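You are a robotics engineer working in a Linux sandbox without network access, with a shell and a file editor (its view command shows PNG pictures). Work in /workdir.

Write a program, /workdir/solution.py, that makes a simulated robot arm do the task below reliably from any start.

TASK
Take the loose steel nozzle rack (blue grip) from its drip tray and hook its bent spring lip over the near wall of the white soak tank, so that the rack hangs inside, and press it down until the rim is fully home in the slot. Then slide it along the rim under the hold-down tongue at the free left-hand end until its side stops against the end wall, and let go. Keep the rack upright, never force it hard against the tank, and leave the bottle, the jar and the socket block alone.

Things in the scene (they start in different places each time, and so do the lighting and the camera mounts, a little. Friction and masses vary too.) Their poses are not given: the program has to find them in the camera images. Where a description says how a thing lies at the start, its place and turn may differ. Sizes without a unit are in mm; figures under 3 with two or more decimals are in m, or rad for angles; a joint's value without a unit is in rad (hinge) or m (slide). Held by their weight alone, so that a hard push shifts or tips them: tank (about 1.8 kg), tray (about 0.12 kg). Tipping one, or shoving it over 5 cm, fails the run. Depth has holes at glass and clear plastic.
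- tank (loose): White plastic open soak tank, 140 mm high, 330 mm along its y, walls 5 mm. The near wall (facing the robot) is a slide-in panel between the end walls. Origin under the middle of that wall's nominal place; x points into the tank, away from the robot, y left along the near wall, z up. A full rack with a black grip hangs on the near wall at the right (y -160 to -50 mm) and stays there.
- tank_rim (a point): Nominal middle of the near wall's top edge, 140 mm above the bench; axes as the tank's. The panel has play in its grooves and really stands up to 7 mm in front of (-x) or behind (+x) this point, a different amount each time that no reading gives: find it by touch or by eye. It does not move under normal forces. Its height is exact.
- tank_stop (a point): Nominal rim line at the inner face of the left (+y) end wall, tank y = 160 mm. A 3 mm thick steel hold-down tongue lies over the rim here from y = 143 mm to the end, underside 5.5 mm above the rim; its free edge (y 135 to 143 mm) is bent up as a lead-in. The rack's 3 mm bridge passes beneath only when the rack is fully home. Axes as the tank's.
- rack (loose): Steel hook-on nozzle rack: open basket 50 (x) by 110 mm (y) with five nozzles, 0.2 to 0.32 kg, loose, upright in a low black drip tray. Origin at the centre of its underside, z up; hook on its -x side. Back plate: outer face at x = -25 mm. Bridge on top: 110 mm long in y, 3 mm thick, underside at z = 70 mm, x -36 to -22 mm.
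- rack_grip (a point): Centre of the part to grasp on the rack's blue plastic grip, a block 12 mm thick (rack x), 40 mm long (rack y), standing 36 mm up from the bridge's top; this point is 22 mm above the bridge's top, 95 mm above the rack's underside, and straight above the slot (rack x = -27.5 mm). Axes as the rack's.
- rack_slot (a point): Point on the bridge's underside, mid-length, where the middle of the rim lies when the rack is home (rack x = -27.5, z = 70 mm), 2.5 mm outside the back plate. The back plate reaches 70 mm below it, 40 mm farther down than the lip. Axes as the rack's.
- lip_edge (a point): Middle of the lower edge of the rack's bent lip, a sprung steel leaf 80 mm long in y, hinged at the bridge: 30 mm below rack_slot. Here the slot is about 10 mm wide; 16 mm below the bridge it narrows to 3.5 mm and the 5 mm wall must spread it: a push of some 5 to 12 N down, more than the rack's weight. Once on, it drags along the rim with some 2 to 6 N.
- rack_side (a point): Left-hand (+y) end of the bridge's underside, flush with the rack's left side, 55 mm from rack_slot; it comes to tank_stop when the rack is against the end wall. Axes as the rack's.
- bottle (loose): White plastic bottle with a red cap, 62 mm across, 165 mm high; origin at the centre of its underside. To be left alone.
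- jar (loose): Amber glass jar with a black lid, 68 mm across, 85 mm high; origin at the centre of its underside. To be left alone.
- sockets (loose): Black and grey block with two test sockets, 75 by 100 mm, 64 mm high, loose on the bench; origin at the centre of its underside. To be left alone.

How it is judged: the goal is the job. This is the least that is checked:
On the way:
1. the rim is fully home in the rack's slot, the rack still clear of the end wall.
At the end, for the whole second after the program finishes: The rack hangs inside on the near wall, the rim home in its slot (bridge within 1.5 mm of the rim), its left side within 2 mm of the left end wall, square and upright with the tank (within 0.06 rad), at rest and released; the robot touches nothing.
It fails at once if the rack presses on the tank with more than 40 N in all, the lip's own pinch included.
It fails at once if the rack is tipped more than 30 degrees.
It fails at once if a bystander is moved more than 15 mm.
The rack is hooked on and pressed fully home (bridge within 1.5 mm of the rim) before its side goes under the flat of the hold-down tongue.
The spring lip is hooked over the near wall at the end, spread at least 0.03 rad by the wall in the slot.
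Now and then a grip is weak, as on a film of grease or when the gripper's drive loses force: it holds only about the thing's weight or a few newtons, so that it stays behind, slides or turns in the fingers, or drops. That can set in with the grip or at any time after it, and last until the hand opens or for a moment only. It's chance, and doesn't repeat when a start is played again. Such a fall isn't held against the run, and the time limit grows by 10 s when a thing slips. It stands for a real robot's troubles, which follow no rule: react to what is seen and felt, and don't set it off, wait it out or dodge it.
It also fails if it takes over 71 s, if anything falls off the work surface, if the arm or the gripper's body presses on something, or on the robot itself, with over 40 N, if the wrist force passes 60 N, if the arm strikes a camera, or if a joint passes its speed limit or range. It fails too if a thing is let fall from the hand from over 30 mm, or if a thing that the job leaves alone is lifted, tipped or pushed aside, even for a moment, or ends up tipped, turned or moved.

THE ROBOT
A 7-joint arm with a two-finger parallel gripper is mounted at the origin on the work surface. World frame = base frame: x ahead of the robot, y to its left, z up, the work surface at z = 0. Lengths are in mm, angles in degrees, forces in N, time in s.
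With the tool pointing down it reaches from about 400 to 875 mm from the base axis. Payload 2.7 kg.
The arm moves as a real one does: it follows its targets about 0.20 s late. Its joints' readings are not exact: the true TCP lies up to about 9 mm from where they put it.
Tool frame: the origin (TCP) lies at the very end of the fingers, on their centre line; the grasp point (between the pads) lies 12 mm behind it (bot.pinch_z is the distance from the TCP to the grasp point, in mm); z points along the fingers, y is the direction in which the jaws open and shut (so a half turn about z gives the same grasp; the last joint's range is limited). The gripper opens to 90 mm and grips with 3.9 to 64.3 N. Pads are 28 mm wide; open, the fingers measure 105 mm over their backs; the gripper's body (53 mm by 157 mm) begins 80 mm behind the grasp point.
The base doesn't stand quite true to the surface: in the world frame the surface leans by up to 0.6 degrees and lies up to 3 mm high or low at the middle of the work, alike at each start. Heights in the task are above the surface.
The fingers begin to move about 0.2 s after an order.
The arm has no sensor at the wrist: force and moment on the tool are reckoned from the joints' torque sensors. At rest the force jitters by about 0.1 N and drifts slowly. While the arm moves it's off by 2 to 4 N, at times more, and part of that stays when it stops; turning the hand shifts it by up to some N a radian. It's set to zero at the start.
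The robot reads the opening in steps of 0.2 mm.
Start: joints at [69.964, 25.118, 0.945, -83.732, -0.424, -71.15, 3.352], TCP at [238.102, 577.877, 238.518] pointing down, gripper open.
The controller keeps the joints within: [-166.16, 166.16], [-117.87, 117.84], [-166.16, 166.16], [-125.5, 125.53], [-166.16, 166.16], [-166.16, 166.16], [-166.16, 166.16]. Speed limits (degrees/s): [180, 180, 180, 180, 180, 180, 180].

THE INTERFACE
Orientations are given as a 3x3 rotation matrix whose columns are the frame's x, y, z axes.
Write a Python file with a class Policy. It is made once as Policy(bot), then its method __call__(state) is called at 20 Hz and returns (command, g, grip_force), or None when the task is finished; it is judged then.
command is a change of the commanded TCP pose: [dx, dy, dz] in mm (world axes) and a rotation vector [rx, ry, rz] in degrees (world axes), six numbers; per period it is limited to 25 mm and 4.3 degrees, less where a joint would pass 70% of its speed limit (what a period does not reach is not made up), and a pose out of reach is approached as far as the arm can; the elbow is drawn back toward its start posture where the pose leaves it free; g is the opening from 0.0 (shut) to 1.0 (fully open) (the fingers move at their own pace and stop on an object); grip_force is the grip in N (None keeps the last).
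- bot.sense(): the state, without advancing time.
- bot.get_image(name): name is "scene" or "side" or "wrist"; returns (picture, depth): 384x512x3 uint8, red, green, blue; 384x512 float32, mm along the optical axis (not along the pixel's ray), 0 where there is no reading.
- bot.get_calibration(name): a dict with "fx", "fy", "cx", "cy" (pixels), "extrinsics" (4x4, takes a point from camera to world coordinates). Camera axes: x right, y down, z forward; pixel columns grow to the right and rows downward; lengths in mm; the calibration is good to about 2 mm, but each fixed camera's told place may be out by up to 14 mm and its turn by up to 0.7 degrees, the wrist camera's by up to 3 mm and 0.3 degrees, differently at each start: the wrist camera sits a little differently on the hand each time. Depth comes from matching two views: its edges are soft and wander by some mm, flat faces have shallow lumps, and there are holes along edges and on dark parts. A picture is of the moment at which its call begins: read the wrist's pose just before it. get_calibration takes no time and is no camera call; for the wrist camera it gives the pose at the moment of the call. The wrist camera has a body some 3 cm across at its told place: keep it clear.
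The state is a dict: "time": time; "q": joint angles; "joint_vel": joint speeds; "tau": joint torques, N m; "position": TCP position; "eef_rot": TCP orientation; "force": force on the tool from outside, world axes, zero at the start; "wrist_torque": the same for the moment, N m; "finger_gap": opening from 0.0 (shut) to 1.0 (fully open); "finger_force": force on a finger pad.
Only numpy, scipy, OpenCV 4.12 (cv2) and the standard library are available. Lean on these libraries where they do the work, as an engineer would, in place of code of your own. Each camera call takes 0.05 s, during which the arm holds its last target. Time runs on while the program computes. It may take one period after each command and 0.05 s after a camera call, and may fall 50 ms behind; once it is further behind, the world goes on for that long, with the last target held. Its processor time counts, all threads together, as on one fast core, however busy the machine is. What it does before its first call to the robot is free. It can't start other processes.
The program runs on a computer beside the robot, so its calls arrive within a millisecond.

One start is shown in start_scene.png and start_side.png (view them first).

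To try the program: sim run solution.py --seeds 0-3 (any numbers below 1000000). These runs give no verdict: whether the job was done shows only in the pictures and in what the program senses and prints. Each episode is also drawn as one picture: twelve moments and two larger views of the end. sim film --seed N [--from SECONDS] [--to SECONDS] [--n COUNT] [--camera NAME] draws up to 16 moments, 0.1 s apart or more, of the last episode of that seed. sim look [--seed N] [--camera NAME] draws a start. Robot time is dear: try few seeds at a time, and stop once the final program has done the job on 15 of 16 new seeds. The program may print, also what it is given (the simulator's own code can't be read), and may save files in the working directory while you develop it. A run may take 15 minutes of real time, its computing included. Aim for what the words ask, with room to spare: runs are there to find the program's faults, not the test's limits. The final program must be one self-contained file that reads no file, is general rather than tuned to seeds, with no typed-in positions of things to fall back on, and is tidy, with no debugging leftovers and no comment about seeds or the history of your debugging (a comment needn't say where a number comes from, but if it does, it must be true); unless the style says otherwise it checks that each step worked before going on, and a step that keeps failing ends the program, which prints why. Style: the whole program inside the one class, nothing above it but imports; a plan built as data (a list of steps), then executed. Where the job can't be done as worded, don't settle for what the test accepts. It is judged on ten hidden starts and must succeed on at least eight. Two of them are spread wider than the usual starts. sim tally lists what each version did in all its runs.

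View /workdir/start_scene.png

View /workdir/start_side.png

```bash
cd /workdir; ls -la; sim --help; sim run --help; sim look --help; sim film --help; nproc; python3 -c "import matplotlib; print(matplotlib.__version__)"
```

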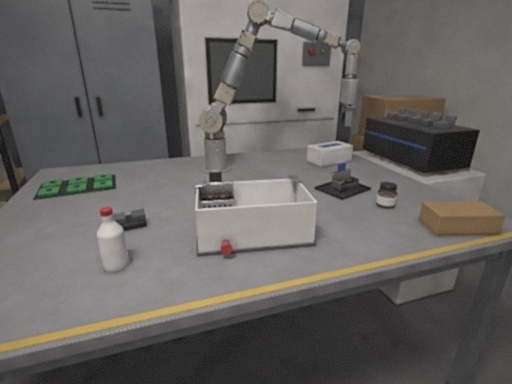

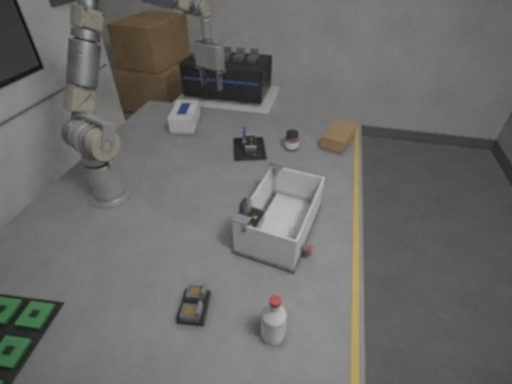

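```text
total 492
drwxr-xr-x  3 agent agent   4096 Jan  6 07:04 .
drwxr-xr-x 23 root  root    4096 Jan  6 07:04 ..
drwxr-xr-x  2 agent agent   4096 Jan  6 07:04 pics
-rw-r--r--  1 agent agent 254057 Jan  1  1970 start_scene.png
-rw-r--r--  1 agent agent 230032 Jan  1  1970 start_side.png
usage: sim [-h] {run,look,film,tally} ...

positional arguments:
  {run,look,film,tally}

options:
  -h, --help            show this help message and exit
usage: sim run [-h] [--seeds SEEDS] [--film] program

positional arguments:
  program

options:
  -h, --help     show this help message and exit
  --seeds SEEDS
  --film
usage: sim look [-h] [--seed SEED] [--camera CAMERA]

options:
  -h, --help       show this help message and exit
  --seed SEED
  --camera CAMERA
usage: sim film [-h] [--seed SEED] [--from START] [--to STOP] [--n N]
                [--camera CAMERA]

options:
  -h, --help       show this help message and exit
  --seed SEED
  --from START
  --to STOP
  --n N
  --camera CAMERA
4
Traceback (most recent call last):
  File "<string>", line 1, in <module>
    import matplotlib; print(matplotlib.__version__)
    ^^^^^^^^^^^^^^^^^
ModuleNotFoundError: No module named 'matplotlib'
```

```bash
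cd /workdir; for s in 1 2 3 4; do sim look --seed $s; done; sim look --seed 1 --camera wrist; ls pics; python3 -c "import cv2,scipy,numpy,sys; print(cv2.__version__,scipy.__version__,numpy.__version__,sys.version)"
```

```text
picture: /workdir/pics/look_1.png
picture: /workdir/pics/look_2.png
picture: /workdir/pics/look_3.png
picture: /workdir/pics/look_4.png
picture: /workdir/pics/look_5.png
look_1.png
look_2.png
look_3.png
look_4.png
look_5.png
4.12.0 1.16.1 2.3.5 3.13.15 (main, Aug  5 2026, 12:25:43) [GCC 15.3.0]
```

```bash
cd /workdir; python3 -c "
import cv2,numpy as np
im=[cv2.imread(f'pics/look_{i}.png') for i in range(1,6)]
print([i.shape for i in im])
cv2.imwrite('m.png',np.vstack([np.hstack(im[:2]),np.hstack(im[2:4])]))"
```

View /workdir/m.png

View /workdir/pics/look_5.png

```text
[(384, 512, 3), (384, 512, 3), (384, 512, 3), (384, 512, 3), (384, 512, 3)]
```

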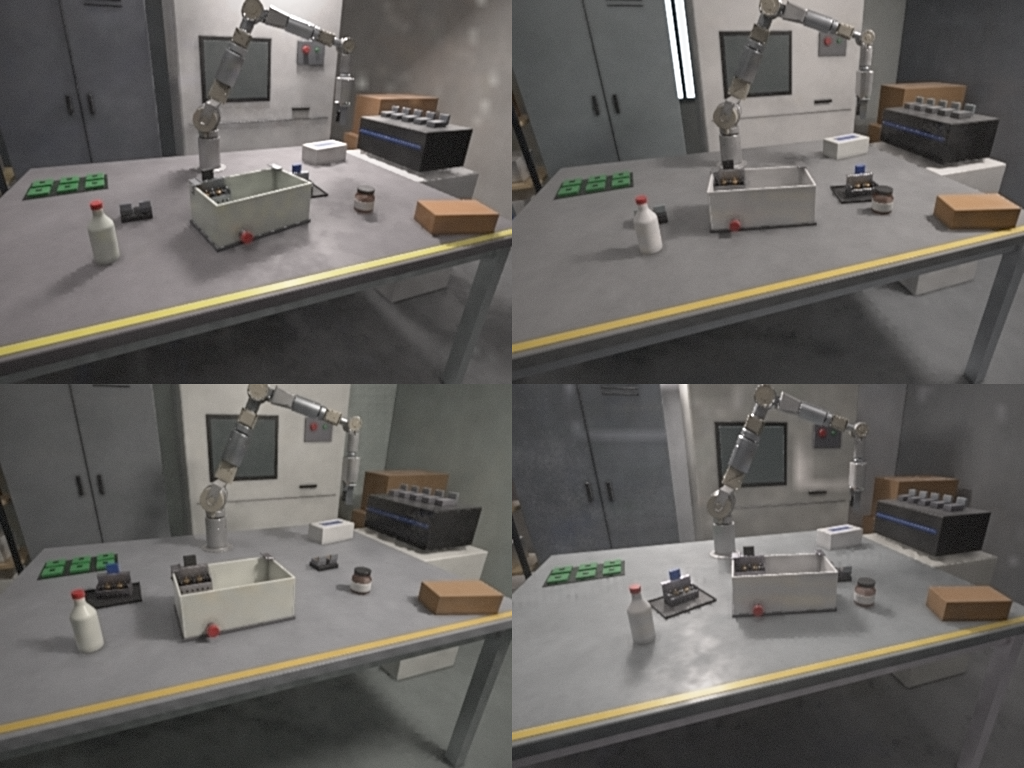

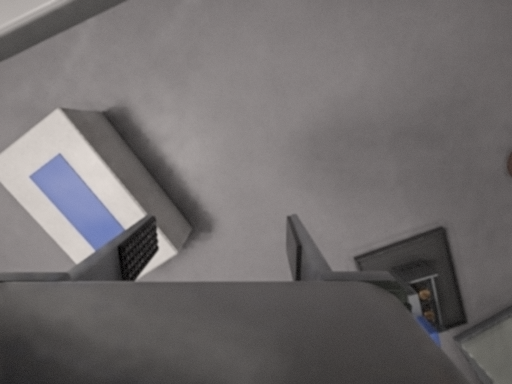

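```bash
cd /workdir; mkdir -p data; cat > probe0.py <<'E'
import numpy as np, pickle, os, time
class Policy:
    def __init__(s,bot):
        s.bot=bot
        d={'state':bot.sense()}
        for n in ('scene','side','wrist'):
            d[n]=(bot.get_calibration(n),)+tuple(bot.get_image(n))
        k=len([f for f in os.listdir('data') if f.startswith('start')])
        pickle.dump(d,open(f'data/start_{time.time():.3f}.pkl','wb'))
        np.set_printoptions(precision=3,suppress=True)
        print(d['state'],bot.pinch_z,[a for a in dir(bot) if not a.startswith('_')])
        for n in ('scene','side','wrist'): print(n,d[n][0])
    def __call__(s,st): return None
E
sim run probe0.py --seeds 0-0; sim run probe0.py --seeds 1-7 | grep -v '^ ' | cut -c1-200 | tail -20; ls data
```

```text
seed 0: ran (1.45 s)
  peaks (forces smoothed over 0.04 s; joint_speed as a share of its limit): {'wrist_N': 0.02, 'joint_speed': 0.0}
  printed:
    {'time': 0.0, 'q': array([ 69.964,  25.167,   0.95 , -83.78 ,  -0.416, -71.151,   3.353]), 'joint_vel': array([-0.063, -0.015, -0.053,  0.031,  0.032,  0.067,  0.002]), 'tau': array([ -0.22 , -36.687,  -1.148,  15.371,  -0.569,  -0.003,   0.014]), 'position': array([237.878, 577.512, 237.631]), 'eef_rot': array([[ 0.381,  0.925, -0.001],
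           [ 0.925, -0.381, -0.002],
           [-0.002, -0.   , -1.   ]]), 'force': array([0., 0., 0.]), 'wrist_torque': array([-0.004, -0.003, -0.006]), 'finger_force': 0.0, 'finger_gap': 0.9993303571428572} 11.5 ['PlanningError', 'get_calibration', 'get_image', 'pinch_z', 'sense']
    scene {'fx': 310.1757692555693, 'fy': 310.1757692555693, 'cx': 256.3673422339738, 'cy': 189.93496807983075, 'extrinsics': array([[   0.311,    0.375,   -0.873, 1491.567],
           [   0.95 ,   -0.113,    0.29 , -268.168],
           [   0.01 ,   -0.92 ,   -0.392,  517.323],
           [   0.   ,    0.   ,    0.   ,    1.   ]])}
    side {'fx': 329.71334761505113, 'fy': 329.71334761505113, 'cx': 255.77504269541532, 'cy': 190.6912916772733, 'extrinsics': array([[   0.971,    0.148,   -0.187,  811.315],
           [   0.239,   -0.61 ,    0.756, -838.373],
           [  -0.002,   -0.779,   -0.628,  820.423],
           [   0.   ,    0.   ,    0.   ,    1.   ]])}
    wrist {'fx': 272.58941150787626, 'fy': 272.58941150787626, 'cx': 256.47465111826443, 'cy': 192.48828866692546, 'extrinsics': array([[  0.925,  -0.369,  -0.092, 286.836],
           [ -0.38 ,  -0.897,  -0.226, 636.644],
           [  0.001,   0.244,  -0.97 , 417.099],
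           [  0.   ,   0.   ,   0.   ,   1.   ]])}
1 run
seed 1: ran (1.45 s)
seed 2: ran (1.45 s)
seed 3: ran (1.45 s)
seed 4: ran (1.45 s)
seed 5: ran (1.45 s)
seed 6: ran (1.45 s)
seed 7: ran (1.45 s)
7 run
start_1799219097.120.pkl
start_1799219101.180.pkl
start_1799219101.233.pkl
start_1799219101.326.pkl
start_1799219101.397.pkl
start_1799219105.294.pkl
start_1799219105.324.pkl
start_1799219105.528.pkl
```

```bash
cd /workdir; cat > util.py <<'E'
import numpy as np, cv2, pickle, glob
np.set_printoptions(precision=2,suppress=True,linewidth=160)
def cloud(cal,dep):
    v,u=np.mgrid[:dep.shape[0],:dep.shape[1]]
    P=np.stack([(u-cal['cx'])/cal['fx']*dep,(v-cal['cy'])/cal['fy']*dep,dep],-1)
    E=np.array(cal['extrinsics']); return P@E[:3,:3].T+E[:3,3]
def top(P,col,x0=200,x1=1100,y0=-700,y1=700,r=2.5):
    m=(P[:,0]>x0)&(P[:,0]<x1)&(P[:,1]>y0)&(P[:,1]<y1)&(P[:,2]<200)
    P=P[m];col=col[m];o=np.argsort(P[:,2]);P=P[o];col=col[o]
    im=np.zeros((int((x1-x0)/r)+1,int((y1-y0)/r)+1,3),np.uint8);h=im.copy()
    i=((x1-P[:,0])/r).astype(int);j=((y1-P[:,1])/r).astype(int)
    im[i,j]=col[:,::-1]; h[i,j]=cv2.applyColorMap(np.clip((P[:,2]+10)*1.4,0,255).astype(np.uint8)[:,None],cv2.COLORMAP_TURBO)[:,0]
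    return im,h
E
python3 -c "
from util import *
rows=[]
for f in sorted(glob.glob('data/start*')):
    d=pickle.load(open(f,'rb'))
    P=np.vstack([cloud(d[n][0],d[n][2])[d[n][2]>0] for n in ('scene','side')]);C=np.vstack([d[n][1][d[n][2]>0] for n in ('scene','side')])
    rows.append(np.hstack(top(P,C,r=3)))
cv2.imwrite('m.png',np.hstack([np.vstack(rows[:4]),np.vstack(rows[4:])]))
print(d['wrist'][0]['extrinsics'])
s=d['state'];T=np.eye(4);T[:3,:3]=s['eef_rot'];T[:3,3]=s['position'];print(np.linalg.inv(T)@d['wrist'][0]['extrinsics'])
"
```

View /workdir/m.png

```text
[[  0.93  -0.37  -0.09 286.84]
 [ -0.38  -0.9   -0.23 636.64]
 [  0.     0.24  -0.97 417.1 ]
 [  0.     0.     0.     1.  ]]
[[   0.     -0.97   -0.24   73.03]
 [   1.      0.      0.     22.72]
 [  -0.     -0.24    0.97 -179.61]
 [   0.      0.      0.      1.  ]]
```

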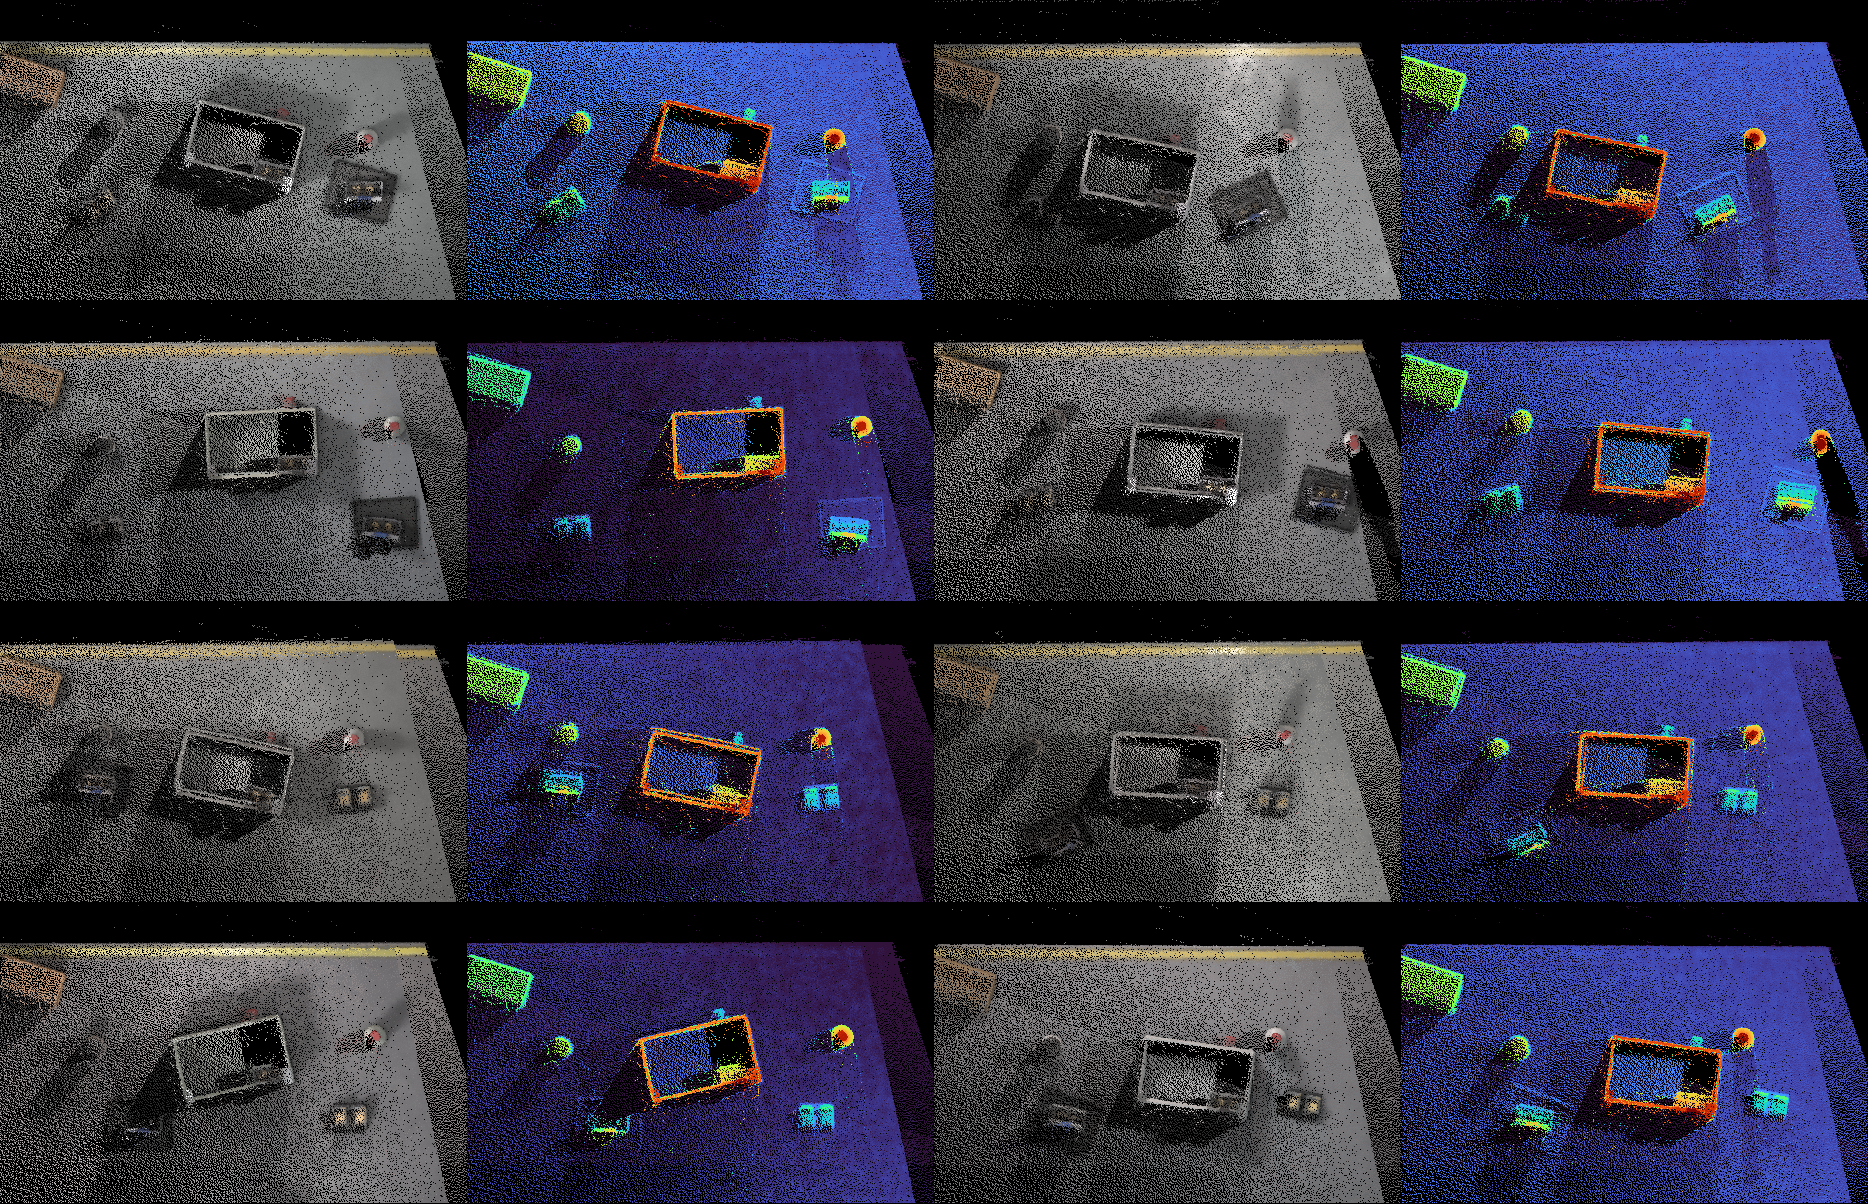

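```bash
cd /workdir; cat > t1.py <<'E'
from util import *
from scipy import ndimage as ni
for f in sorted(glob.glob('data/start*')):
    d=pickle.load(open(f,'rb'));print(f)
    for n in ('scene','side'):
        cal,rgb,dep=d[n];P=cloud(cal,dep);ok=dep>0
        r=np.hypot(P[...,0],P[...,1])
        m=ok&(r>300)&(r<950)&(P[...,0]>100)&(abs(P[...,2])<35)
        Q=P[m][::5];A=np.c_[Q[:,:2],np.ones(len(Q))];k=np.ones(len(Q),bool)
        for t in (15,8,5,4):
            c=np.linalg.lstsq(A[k],Q[k,2],rcond=None)[0];k=abs(A@c-Q[:,2])<t
        H=P[...,2]-P[...,:2]@c[:2]-c[2]
        print(' ',n,'plane',c*[1000,1000,1],np.std((A@c-Q[:,2])[k]).round(2))
        hsv=cv2.cvtColor(rgb,cv2.COLOR_RGB2HSV)
        b=(hsv[...,0]>100)&(hsv[...,0]<130)&(hsv[...,1]>90)&(hsv[...,2]>35)
        L,N=ni.label(b)
        for i in range(1,N+1):
            m=(L==i)&ok
            if m.sum()<4: continue
            p=np.median(P[m],0)
            if np.hypot(*p[:2])>1000 or p[0]<0: continue
            print('     blue',(L==i).sum(),m.sum(),p,np.percentile(H[m],[10,50,90]),np.median(hsv[m],0),np.ptp(P[m],axis=0))
        m=ok&(H>120)&(H<150)&(r>300)&(r<1000)&(P[...,0]>200)
        Q=P[m][:,:2];g=np.zeros((300,500),np.uint8);ij=((Q+[0,1000])/4).astype(int);g[ij[:,0],ij[:,1]]=1
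        L,N=ni.label(ni.binary_dilation(g,iterations=2));l=L[ij[:,0],ij[:,1]]
        for i in range(1,N+1):
            if (l==i).sum()>100: print('     rim',(l==i).sum(),np.round(np.hstack(cv2.minAreaRect(Q[l==i].astype('f4'))),1))
E
python3 t1.py
```

```text
data/start_1799219097.120.pkl
  scene plane [-14.69  12.48  28.62] 1.42
     blue 76 76 [ 508.47 -391.08  113.55] [ 85.87  97.22 105.93] [113. 106.  87.] [14.6  31.19 27.05]
     rim 103 [263.1 953.2  16.7 124.3  88.1]
     rim 1636 [656.9 -28.7 344.9 222.4  75.4]
     rim 124 [ 670.9 -406.9   58.2   30.8   13.4]
  side plane [-16.37   9.58  13.6 ] 1.7
     blue 66 65 [ 509.98 -400.5    99.07] [ 83.36  97.58 108.51] [113. 114.  77.] [11.19 29.85 32.56]
     rim 105 [274.7 945.1  20.6 142.4  85.2]
     rim 1191 [658.3 -19.3 370.  219.9  74.9]
     rim 140 [ 679.7 -395.4   36.3   55.    17.7]
data/start_1799219101.180.pkl
  scene plane [-4.86 -0.01 -1.7 ] 1.43
     blue 87 86 [ 397.29 -447.26   90.99] [ 82.64  94.61 106.05] [112. 126.  90.] [49.86 42.84 29.49]
     rim 111 [268.  949.4  14.1 133.1  85.2]
     rim 1641 [653.2 -77.8 238.9 349.    2.3]
     rim 163 [ 701.3 -490.    79.6   33.7   17.7]
  side plane [-4.44 -7.57 -5.78] 1.73
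     blue 22 22 [  0.94 955.61 106.48] [112.02 119.52 132.24] [113.  94.  52.] [41.27 17.92 28.42]
     blue 21 20 [115.86 954.34 108.97] [106.72 122.49 129.  ] [113.   96.5  51.5] [45.14 38.76 31.39]
     blue 61 61 [ 73.97 618.85  82.23] [90.12 92.99 95.47] [112. 132. 115.] [46.08 99.44  8.56]
     blue 133 132 [ 400.88 -445.85   97.35] [ 85.31 101.59 110.85] [113.  122.5  93. ] [12.42 39.37 37.15]
     rim 1054 [669.  -73.5 206.5 358.2   2.5]
     rim 186 [ 723.9 -480.    39.4   43.4   38.8]
data/start_1799219101.233.pkl
  scene plane [-6.96 15.43  2.93] 1.38
     blue 44 42 [530.61 409.14  98.7 ] [ 85.1   93.15 102.92] [115. 118.  82.] [21.6  30.12 23.45]
     rim 1353 [565.9   2.4 344.2 235.8  79. ]
     rim 114 [ 674.1 -363.5   43.5   31.9   22.2]
  side plane [ 2.24  8.86 -2.56] 1.73
     blue 55 55 [ 72.89 623.14  94.25] [88.3  90.88 93.7 ] [114. 115. 142.] [42.6 99.5  8.7]
     rim 1110 [588.1  14.4 362.8 221.9  78.7]
     rim 129 [ 687.8 -351.2   33.2   61.5   18.9]
data/start_1799219101.326.pkl
  scene plane [-5.62 10.12 -0.42] 1.33
     blue 32 32 [420.23 269.25  95.25] [ 88.11  95.27 101.81] [115.  114.5  67. ] [14.6  27.77 20.86]
     rim 117 [269.1 946.4  17.8 137.5  85.5]
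     rim 1529 [608.    5.4 251.4 352.4  11.4]
     rim 141 [ 696.3 -423.9   50.5   32.3    4.5]
  side plane [-12.1    2.22   3.69] 1.7
     blue 7 7 [  8.27 942.18 112.97] [106.53 107.23 113.65] [113.  96.  59.] [20.37  4.35  7.46]
     blue 6 6 [104.7  943.26 114.05] [106.54 109.57 111.76] [114.   95.   55.5] [18.86 14.76  7.03]
     blue 10 10 [239.9  945.2  114.15] [109.   111.18 116.66] [114.  95.  77.] [35.92  8.89  9.47]
     blue 4 4 [277.81 943.57 113.71] [109.92 111.24 112.6 ] [114.   94.5  75. ] [13.64 10.19  3.75]
     blue 46 46 [ 70.41 607.7   95.97] [88.18 91.7  95.21] [113. 106. 193.] [ 46.02 107.54  10.37]
     blue 14 14 [415.66 268.23  93.59] [ 87.19  94.33 103.34] [114.  100.   88.5] [ 3.89 25.71 22.54]
     rim 118 [284.4 942.1  16.9 168.   86.6]
     rim 944 [621.1  11.4 211.3 366.3  12.1]
     rim 154 [ 694.3 -422.8   37.3   46.3   26.8]
data/start_1799219101.397.pkl
  scene plane [-14.01   4.45  23.87] 1.4
     blue 18 18 [ 456.05 -259.74  113.17] [ 90.39  96.79 102.31] [114.  93.  95.] [12.16 16.7  14.72]
     rim 117 [265.6 945.7  12.9 129.6  89.5]
     rim 1260 [565.4  97.3 347.9 238.   78.2]
     rim 123 [ 676.9 -358.7   52.1   32.4    3. ]
  side plane [-13.15  10.04   9.78] 1.75
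     blue 51 51 [ 53.35 601.21 107.04] [89.12 91.98 94.13] [112. 113. 142.] [ 46.89 105.09   8.98]
     blue 24 24 [ 450.17 -265.23  109.95] [100.4  108.71 111.28] [112.   95.5 142.5] [17.12 25.51 15.06]
     rim 112 [272.3 943.8  28.1 144.4  86.6]
     rim 941 [572.7 103.  372.3 224.6  79. ]
     rim 122 [ 684.3 -365.2   34.    30.5   33.7]
data/start_1799219105.294.pkl
  scene plane [-12.15  -1.15  16.09] 1.41
     blue 97 96 [ 504.35 -483.5   103.96] [ 82.4   93.42 104.09] [114. 123.  83.] [19.72 34.71 26.54]
     rim 130 [278.3 936.1  13.3 157.   86.9]
     rim 1448 [605.4 -48.  338.4 241.   83. ]
     rim 152 [ 673.  -562.4   54.    31.2   16.9]
  side plane [-4.35 10.34 12.59] 1.75
     blue 18 18 [ 56.37 600.91 109.57] [88.43 90.9  92.7 ] [114.  94. 182.] [27.65 57.41  8.95]
     blue 131 122 [ 489.94 -485.32  111.85] [ 92.51 106.39 111.3 ] [114. 111. 106.] [19.83 37.2  37.98]
     rim 120 [271.4 942.1 141.2  25.4   1. ]
     rim 1151 [603.8 -42.2 361.1 215.6  83.8]
     rim 186 [ 665.7 -553.4   37.2   48.2   38.8]
data/start_1799219105.324.pkl
  scene plane [-2.76  5.59  5.04] 1.39
     rim 113 [266.8 949.  132.5  16.2   0.5]
     rim 1462 [585.8   0.4 348.6 231.   86.5]
     rim 136 [ 680.2 -360.4   77.8   32.1    3.4]
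  side plane [1.62 3.31 1.68] 1.69
     blue 53 52 [ 71.7  630.05  92.34] [85.93 88.41 91.62] [113. 120. 137.] [ 46.62 101.16   7.91]
     rim 1056 [596.6  15.1 364.3 217.7  85.6]
     rim 133 [ 697.8 -344.9   34.1   44.1   23.9]
data/start_1799219105.528.pkl
  scene plane [-14.35   7.7   17.9 ] 1.35
     blue 47 47 [439.01 305.29 107.21] [ 84.4   93.32 102.93] [114. 116. 126.] [49.1  34.95 23.44]
     rim 1471 [560.  -78.4 339.7 245.   82.1]
     rim 125 [ 676.4 -326.5   72.7   31.8    4.6]
  side plane [-7.46  5.16  7.84] 1.72
     blue 7 7 [ 80.4  953.81 125.63] [110.7  113.56 124.46] [113.  92.  61.] [20.59 11.82 15.82]
     blue 69 69 [ 49.25 610.27 103.06] [88.34 92.5  95.19] [113. 128. 120.] [45.87 95.23 12.44]
     blue 27 27 [430.19 294.96 104.85] [ 88.13  98.6  107.72] [113. 106. 127.] [17.01 29.66 24.3 ]
     rim 1222 [569.6 -76.1 365.3 223.4  80.8]
     rim 126 [ 695.7 -318.7   58.    34.4   75.3]
```

```bash
cd /workdir; python3 -c "
from util import *
fs=sorted(glob.glob('data/start*'))
T=[]
for k,p in ((6,(400,330,95)),(2,(530,409,95)),(4,(456,-260,110)),(3,(420,269,95))):
  d=pickle.load(open(fs[k],'rb'));row=[]
  for n in ('scene','side'):
    c=d[n][0];q=np.linalg.inv(c['extrinsics'])@[*p,1];u=int(q[0]/q[2]*c['fx']+c['cx']);v=int(q[1]/q[2]*c['fy']+c['cy'])
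    im=d[n][1][v-25:v+35,u-30:u+30];row.append(cv2.resize(im[...,::-1],None,fx=6,fy=6,interpolation=0))
    if k==6:
       b=im[...,2].astype(int)-im[...,0];print(b.max(),im.reshape(-1,3)[np.argsort(-b.ravel())[:12]].tolist())
  T.append(np.vstack(row))
cv2.imwrite('m.png',np.hstack(T))"
```

View /workdir/m.png

```text
22 [[64, 67, 86], [59, 62, 80], [56, 58, 76], [53, 55, 73], [57, 59, 77], [58, 61, 78], [61, 63, 80], [62, 64, 81], [55, 57, 74], [66, 68, 84], [63, 65, 81], [55, 57, 73]]
23 [[72, 77, 95], [70, 75, 93], [66, 70, 88], [72, 77, 94], [88, 92, 109], [83, 87, 104], [85, 90, 106], [77, 82, 98], [68, 72, 89], [74, 78, 94], [89, 93, 109], [80, 84, 100]]
```

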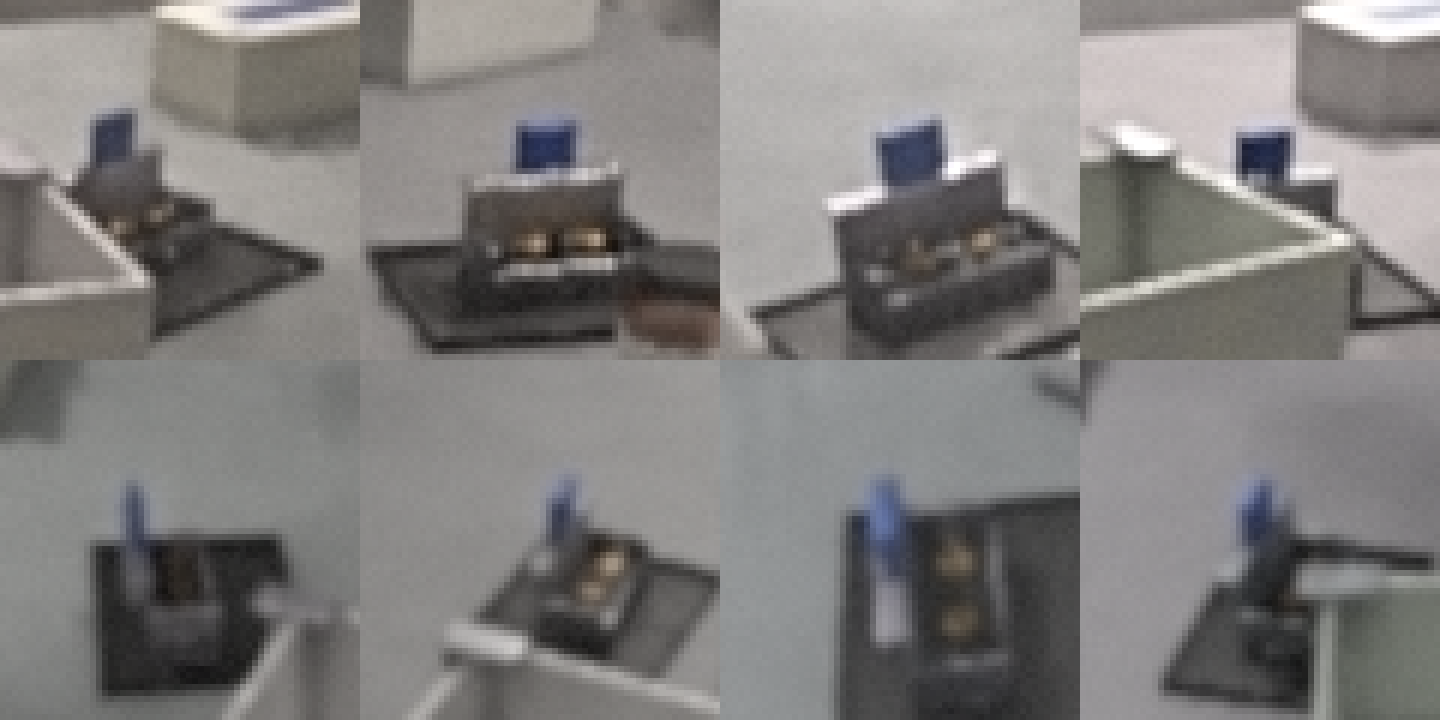

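```bash
cd /workdir; cat > probe1.py <<'E'
import numpy as np, pickle, time, cv2
from scipy import ndimage as ni
from scipy.spatial.transform import Rotation as Rot
np.set_printoptions(precision=2,suppress=True,linewidth=160)
FLIP=1
def cloud(cal,dep):
    v,u=np.mgrid[:dep.shape[0],:dep.shape[1]]
    P=np.stack([(u-cal['cx'])/cal['fx']*dep,(v-cal['cy'])/cal['fy']*dep,dep],-1)
    E=np.array(cal['extrinsics']); return P@E[:3,:3].T+E[:3,3]
def Rz(a): return Rot.from_euler('z',a,degrees=True).as_matrix()
def tool(yaw,f): return Rz(yaw+90*f)@np.diag([1,-1,-1.])
class Policy:
    def __init__(s,bot):
        s.bot=bot;s.st=bot.sense();s.p=s.st['position'].copy();s.R=s.st['eef_rot'].copy();s.g=1.;s.F=40;s.log=[];s.shots={}
        s.gen=s.run()
    def shot(s,name,cam='wrist'):
        st=s.bot.sense();c=s.bot.get_calibration(cam);r,d=s.bot.get_image(cam);s.shots[name]=(c,r,d,st);
        print(name,st['time'],'err',st['position']-s.p,'F',st['force'],st['wrist_torque'],'q',st['q'],st['finger_gap']*90,st['finger_force']);return c,r,d
    def move(s,p,R=None,v=300,w=60,settle=10):
        R=s.R if R is None else R
        p0=s.p.copy();R0=s.R.copy();rv=Rot.from_matrix(R@R0.T).as_rotvec(degrees=True)
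        n=int(max(np.linalg.norm(p-p0)/v,np.linalg.norm(rv)/w,0.2)*1.5*20)+1;last=0
        for i in range(1,n+1):
            u=i/n;u=u*u*(3-2*u);d=u-last;last=u;s.p=p0+u*(p-p0);yield np.r_[d*(p-p0),d*rv]
        s.R=R
        for i in range(settle): yield np.zeros(6)
    def run(s):
        cal,rgb,dep=s.shot('scene','scene');P=cloud(cal,dep);ok=dep>0
        r=np.hypot(P[...,0],P[...,1])
        m=ok&(r>300)&(r<950)&(P[...,0]>100)&(abs(P[...,2])<35)
        Q=P[m][::5];A=np.c_[Q[:,:2],np.ones(len(Q))];k=np.ones(len(Q),bool)
        for t in (15,8,5,4):
            c=np.linalg.lstsq(A[k],Q[k,2],rcond=None)[0];k=abs(A@c-Q[:,2])<t
        H=P[...,2]-P[...,:2]@c[:2]-c[2]
        I=rgb.astype(int);b=(I[...,2]-I[...,:2].max(-1)>12)&ok&(H>70)&(H<120)&(r<800)&(P[...,0]>250)
        grip=np.median(P[b],0)
        m=ok&(H>120)&(H<150)&(r>300)&(r<1000)&(P[...,0]>200)
        Q=P[m][:,:2];g=np.zeros((300,500),np.uint8);ij=((Q+[0,1000])/4).astype(int);g[ij[:,0],ij[:,1]]=1
        L,N=ni.label(ni.binary_dilation(g,iterations=2));l=L[ij[:,0],ij[:,1]]
        ce,(a,b),an=cv2.minAreaRect(Q[l==np.bincount(l).argmax()].astype('f4'))
        yaw=((an if a<b else an+90)+90)%180-90
        T=Rz(yaw);o=np.r_[ce,0]-T[:,0]*103
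        print('grip',grip,'tank',o,yaw)
        f=1 if grip[1]>0 else -1
        yield from s.move(s.p+[0,0,60],settle=0)
        yield from s.move(o+[0,0,290],tool(0,1)); s.shot('tank0')
        if f<0:
            yield from s.move(s.p,tool(-90,1),settle=0)
        yield from s.move(o+T@[0,60,260],tool(yaw,f)); s.shot('tank1')
        yield from s.move(o+T@[0,60,190],tool(yaw,f)); s.shot('tank2')
        yield from s.move(o+T@[0,60,260],settle=0)
        yield from s.move(np.r_[grip[:2],230]+[0,-20*f,0],tool(0,f)); s.shot('rack0')
        yield from s.move(np.r_[grip[:2],140]+[0,-10*f,0],tool(0,f)); cal,rgb,dep=s.shot('rack1')
        P=cloud(cal,dep);I=rgb.astype(int);b=(I[...,2]-I[...,:2].max(-1)>20)&(dep>0)&(P[...,2]>80)&(np.linalg.norm(P[...,:2]-grip[:2],axis=-1)<60)
        Q=P[b];zt=np.percentile(Q[:,2],80);Q=Q[Q[:,2]>zt-5]
        ce,(a,b),an=cv2.minAreaRect(Q[:,:2].astype('f4'));ry=((an if a<b else an+90)+90)%180-90
        print('rack',ce,a,b,ry,zt)
        yield from s.move(np.r_[ce,zt+20],tool(ry,f)); s.shot('rack2')
        yield from s.move(np.r_[ce,zt-14-12],v=80); s.shot('rack3')
        s.g=0
        for i in range(30): yield np.zeros(6)
        s.shot('grasp')
        yield from s.move(s.p+[0,0,30],v=80); s.shot('lift0')
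        yield from s.move(s.p+[0,0,160]); s.shot('lift1')
        yield from s.move(o+T@[15,45,270],tool(yaw,f)); s.shot('over0')
        s.shot('over0s','scene');s.shot('over0d','side')
        yield from s.move(o+T@[25,45,200],v=80); s.shot('over1')
        pickle.dump((s.shots,s.log),open(f'data/p1_{f}_{time.time():.0f}.pkl','wb'))
    def __call__(s,st):
        s.st=st;s.log.append((st,s.p.copy(),s.R.copy()))
        c=next(s.gen,None)
        return None if c is None else (c,s.g,s.F)
E
sim run probe1.py --seeds 2-3; ls data pics
```

```text
seed 2: stopped at 19.58 s: the force at the wrist passed 60 N (19.58 s)
  peaks (forces smoothed over 0.04 s; joint_speed as a share of its limit): {'wrist_N': 60.43, 'joint_speed': 0.29}
  printed:
    scene 0.0 err [0. 0. 0.] F [0. 0. 0.] [ 0.    0.01 -0.  ] q [ 69.97  25.17   0.95 -83.78  -0.42 -71.15   3.35] 89.93973214285715 0.0
    grip [529.95 414.    98.95] tank [464.83  22.03   0.  ] -10.978195190429688
    tank0 3.95 err [0.14 1.18 0.54] F [ 0.56 -1.28  2.29] [ 0.06 -0.14 -0.08] q [ 21.39   8.67 -16.39 -99.47   2.81 -72.25 -85.65] 89.93973214285715 0.0
    tank1 4.85 err [0.81 0.49 2.13] F [ 2.22 -0.57  1.06] [0.01 0.02 0.02] q [  23.77   10.97  -11.93 -100.53    2.64  -68.59  -67.95] 89.93973214285715 0.0
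    tank2 5.75 err [0.59 0.26 1.69] F [-1.04 -0.59  1.47] [-0.01 -0.16 -0.07] q [  21.99   14.41  -10.   -106.52    2.92  -59.23  -68.28] 89.93973214285715 0.0
    rack0 8.25 err [-0.29  0.95  1.16] F [-0.09 -1.06 -0.15] [ 0.05 -0.01 -0.08] q [ 36.88  28.81   4.04 -78.87  -1.94 -72.3  -49.07] 89.93973214285715 0.0
    rack1 9.3 err [1.08 0.18 2.19] F [ 0.54 -0.82 -0.32] [ 0.04  0.05 -0.05] q [ 38.16  33.57   3.01 -83.79  -1.94 -62.55 -48.5 ] 89.93973214285715 0.0
    rack (526.9346313476562, 409.6327819824219) 40.41061782836914 10.940874099731445 -6.9185333251953125 112.99329227296042
    rack2 10.2 err [-0.17 -0.16  0.55] F [ 0.04 -1.15 -0.58] [ 0.06  0.04 -0.08] q [ 39.75  34.35   1.38 -83.82  -0.82 -61.82 -41.84] 89.93973214285715 0.0
    rack3 11.65 err [0.07 0.59 1.12] F [ 0.11 -1.59  1.32] [ 0.03 -0.08 -0.1 ] q [ 39.81  37.04   1.31 -85.99  -0.82 -56.88 -41.73] 89.93973214285715 0.0
    grasp 13.2 err [0.36 0.14 0.91] F [ 0.26 -1.89 -0.48] [ 0.05 -0.05 -0.15] q [ 39.81  37.06   1.31 -86.01  -0.93 -56.87 -41.7 ] 11.933035714285714 39.9650913476944
    lift0 14.35 err [0.05 0.26 0.52] F [ 1.28 -0.4  -4.61] [0.05 0.25 0.01] q [ 39.67  35.25   1.53 -84.66  -0.93 -60.06 -41.7 ] 11.933035714285714 39.964672923088074
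    lift1 15.7 err [0.07 0.24 0.02] F [ 0.93  0.59 -1.69] [-0.02  0.01  0.06] q [ 38.95  28.48   2.73 -73.19  -1.26 -78.35 -41.47] 11.933035714285714 39.96518433094025
    over0 18.0 err [ 0.17 -2.06  1.03] F [ 0.45 -0.28 -3.15] [ 0.02  0.11 -0.01] q [ 18.39  10.98  -8.67 -99.07   1.82 -70.04 -69.44] 11.933035714285714 39.96532738208771
    over0s 18.05 err [ 0.11 -2.25  1.04] F [ 0.58 -0.79 -2.87] [ 0.03  0.11 -0.04] q [ 18.31  10.96  -8.61 -99.08   1.82 -70.04 -69.44] 11.933035714285714 39.96492147445679
    over0d 18.1 err [ 0.08 -1.78  0.98] F [ 0.4  -0.55 -2.79] [ 0.03  0.08 -0.03] q [ 18.25  10.95  -8.49 -99.1    1.82 -70.04 -69.44] 11.933035714285714 39.96543288230896
seed 3: ran (27.3 s)
  peaks (forces smoothed over 0.04 s; joint_speed as a share of its limit): {'wrist_N': 55.23, 'joint_speed': 0.34}
  printed:
    scene 0.0 err [0. 0. 0.] F [0. 0. 0.] [-0.   -0.01 -0.01] q [ 69.96  25.17   0.95 -83.78  -0.42 -71.15   3.35] 89.93973214285715 0.0
    grip [ 396.85 -445.26   87.42] tank [550.31 -81.96   0.  ] 2.324169397354126
    tank0 4.55 err [ 0.92  1.12 -0.13] F [-2.53 -0.39 -0.44] [-0.03  0.16  0.1 ] q [  4.46  18.42 -12.54 -87.38   4.25 -74.74 -98.66] 89.93973214285715 0.0
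    tank1 9.55 err [ 0.31  1.15 -0.93] F [-1.98 -1.86 -1.57] [-0.05  0.12 -0.06] q [ 13.77  19.52 -16.32 -90.72   5.58 -70.8   84.09] 89.93973214285715 0.0
    tank2 10.5 err [0.51 1.35 2.05] F [-2.54 -2.89 -1.55] [-0.12  0.16 -0.09] q [ 10.65  21.68 -12.3  -96.84   5.22 -61.92  84.48] 89.93973214285715 0.0
    rack0 13.65 err [1.23 1.1  0.34] F [-0.55 -0.91 -2.86] [ 0.06  0.02 -0.01] q [-35.42  23.05 -11.21 -89.14   4.75 -68.24  42.41] 89.93973214285715 0.0
    rack1 14.7 err [0.94 0.62 1.82] F [-2.76 -1.72 -2.48] [-0.02  0.15 -0.08] q [-38.67  27.79  -7.86 -94.62   4.36 -57.77  42.05] 89.93973214285715 0.0
    rack (394.47418212890625, -442.6147766113281) 39.18906021118164 11.38541030883789 -5.964996337890625 112.17860159082382
    rack2 15.6 err [-2.41 -0.09 -0.19] F [-1.   -2.63 -2.25] [-0.09  0.05  0.  ] q [-39.92  28.64  -7.38 -94.73   4.08 -56.99  47.62] 89.93973214285715 0.0
    rack3 17.05 err [0.22 0.36 0.71] F [-3.05 -1.96 -1.97] [-0.06  0.17 -0.09] q [-41.74  31.21  -4.57 -97.33   2.92 -51.54  48.5 ] 89.93973214285715 0.0
    grasp 18.6 err [0.36 0.25 1.07] F [-0.77 -2.63 -4.31] [-0.11  0.06 -0.  ] q [-42.76  30.91  -3.15 -97.6    1.97 -51.48  49.28] 11.933035714285714 39.96615171432495
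    lift0 19.75 err [0.12 0.45 0.56] F [-1.52 -3.17 -3.81] [-0.17  0.12 -0.02] q [-43.2   28.72  -2.53 -96.39   1.39 -54.88  49.75] 11.933035714285714 39.96644854545593
    lift1 21.15 err [0.09 0.5  0.09] F [-1.03 -2.25 -5.29] [-0.03  0.08 -0.01] q [-44.06  20.62  -1.33 -85.26   0.41 -74.13  50.55] 11.933035714285714 39.96624827384949
    over0 23.95 err [ 0.41 -0.55  1.04] F [-1.54 -1.44 -3.97] [-0.06  0.13 -0.07] q [ -6.08  16.45   7.52 -91.54  -2.58 -72.16  89.55] 11.933035714285714 39.965988993644714
    over0s 24.0 err [ 0.36 -0.44  1.01] F [-1.46 -1.2  -4.04] [-0.01  0.14 -0.06] q [ -5.95  16.47   7.33 -91.51  -2.47 -72.17  89.5 ] 11.933035714285714 39.96634125709534
    over0d 24.05 err [ 0.33 -0.26  1.  ] F [-1.16 -1.34 -3.95] [-0.02  0.1  -0.05] q [ -5.84  16.49   7.18 -91.48  -2.38 -72.17  89.45] 11.933035714285714 39.9663770198822
    over1 25.95 err [ 2.02 -1.67 12.98] F [-14.19   0.52  52.19] [ 0.25  3.84 -0.12] q [ -2.44  20.41   2.86 -94.31  -1.53 -64.77  88.56] 12.816964285714285 40.9606252159509
seed 2 drawn, picture: /workdir/pics/film_10_2.png
seed 3 drawn, picture: /workdir/pics/film_10_3.png
2 run
data:
p1_-1_1799219219.pkl
start_1799219097.120.pkl
start_1799219101.180.pkl
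start_1799219101.233.pkl
start_1799219101.326.pkl
start_1799219101.397.pkl
start_1799219105.294.pkl
start_1799219105.324.pkl
start_1799219105.528.pkl

pics:
film_10_2.png
film_10_3.png
look_1.png
look_2.png
look_3.png
look_4.png
look_5.png
```

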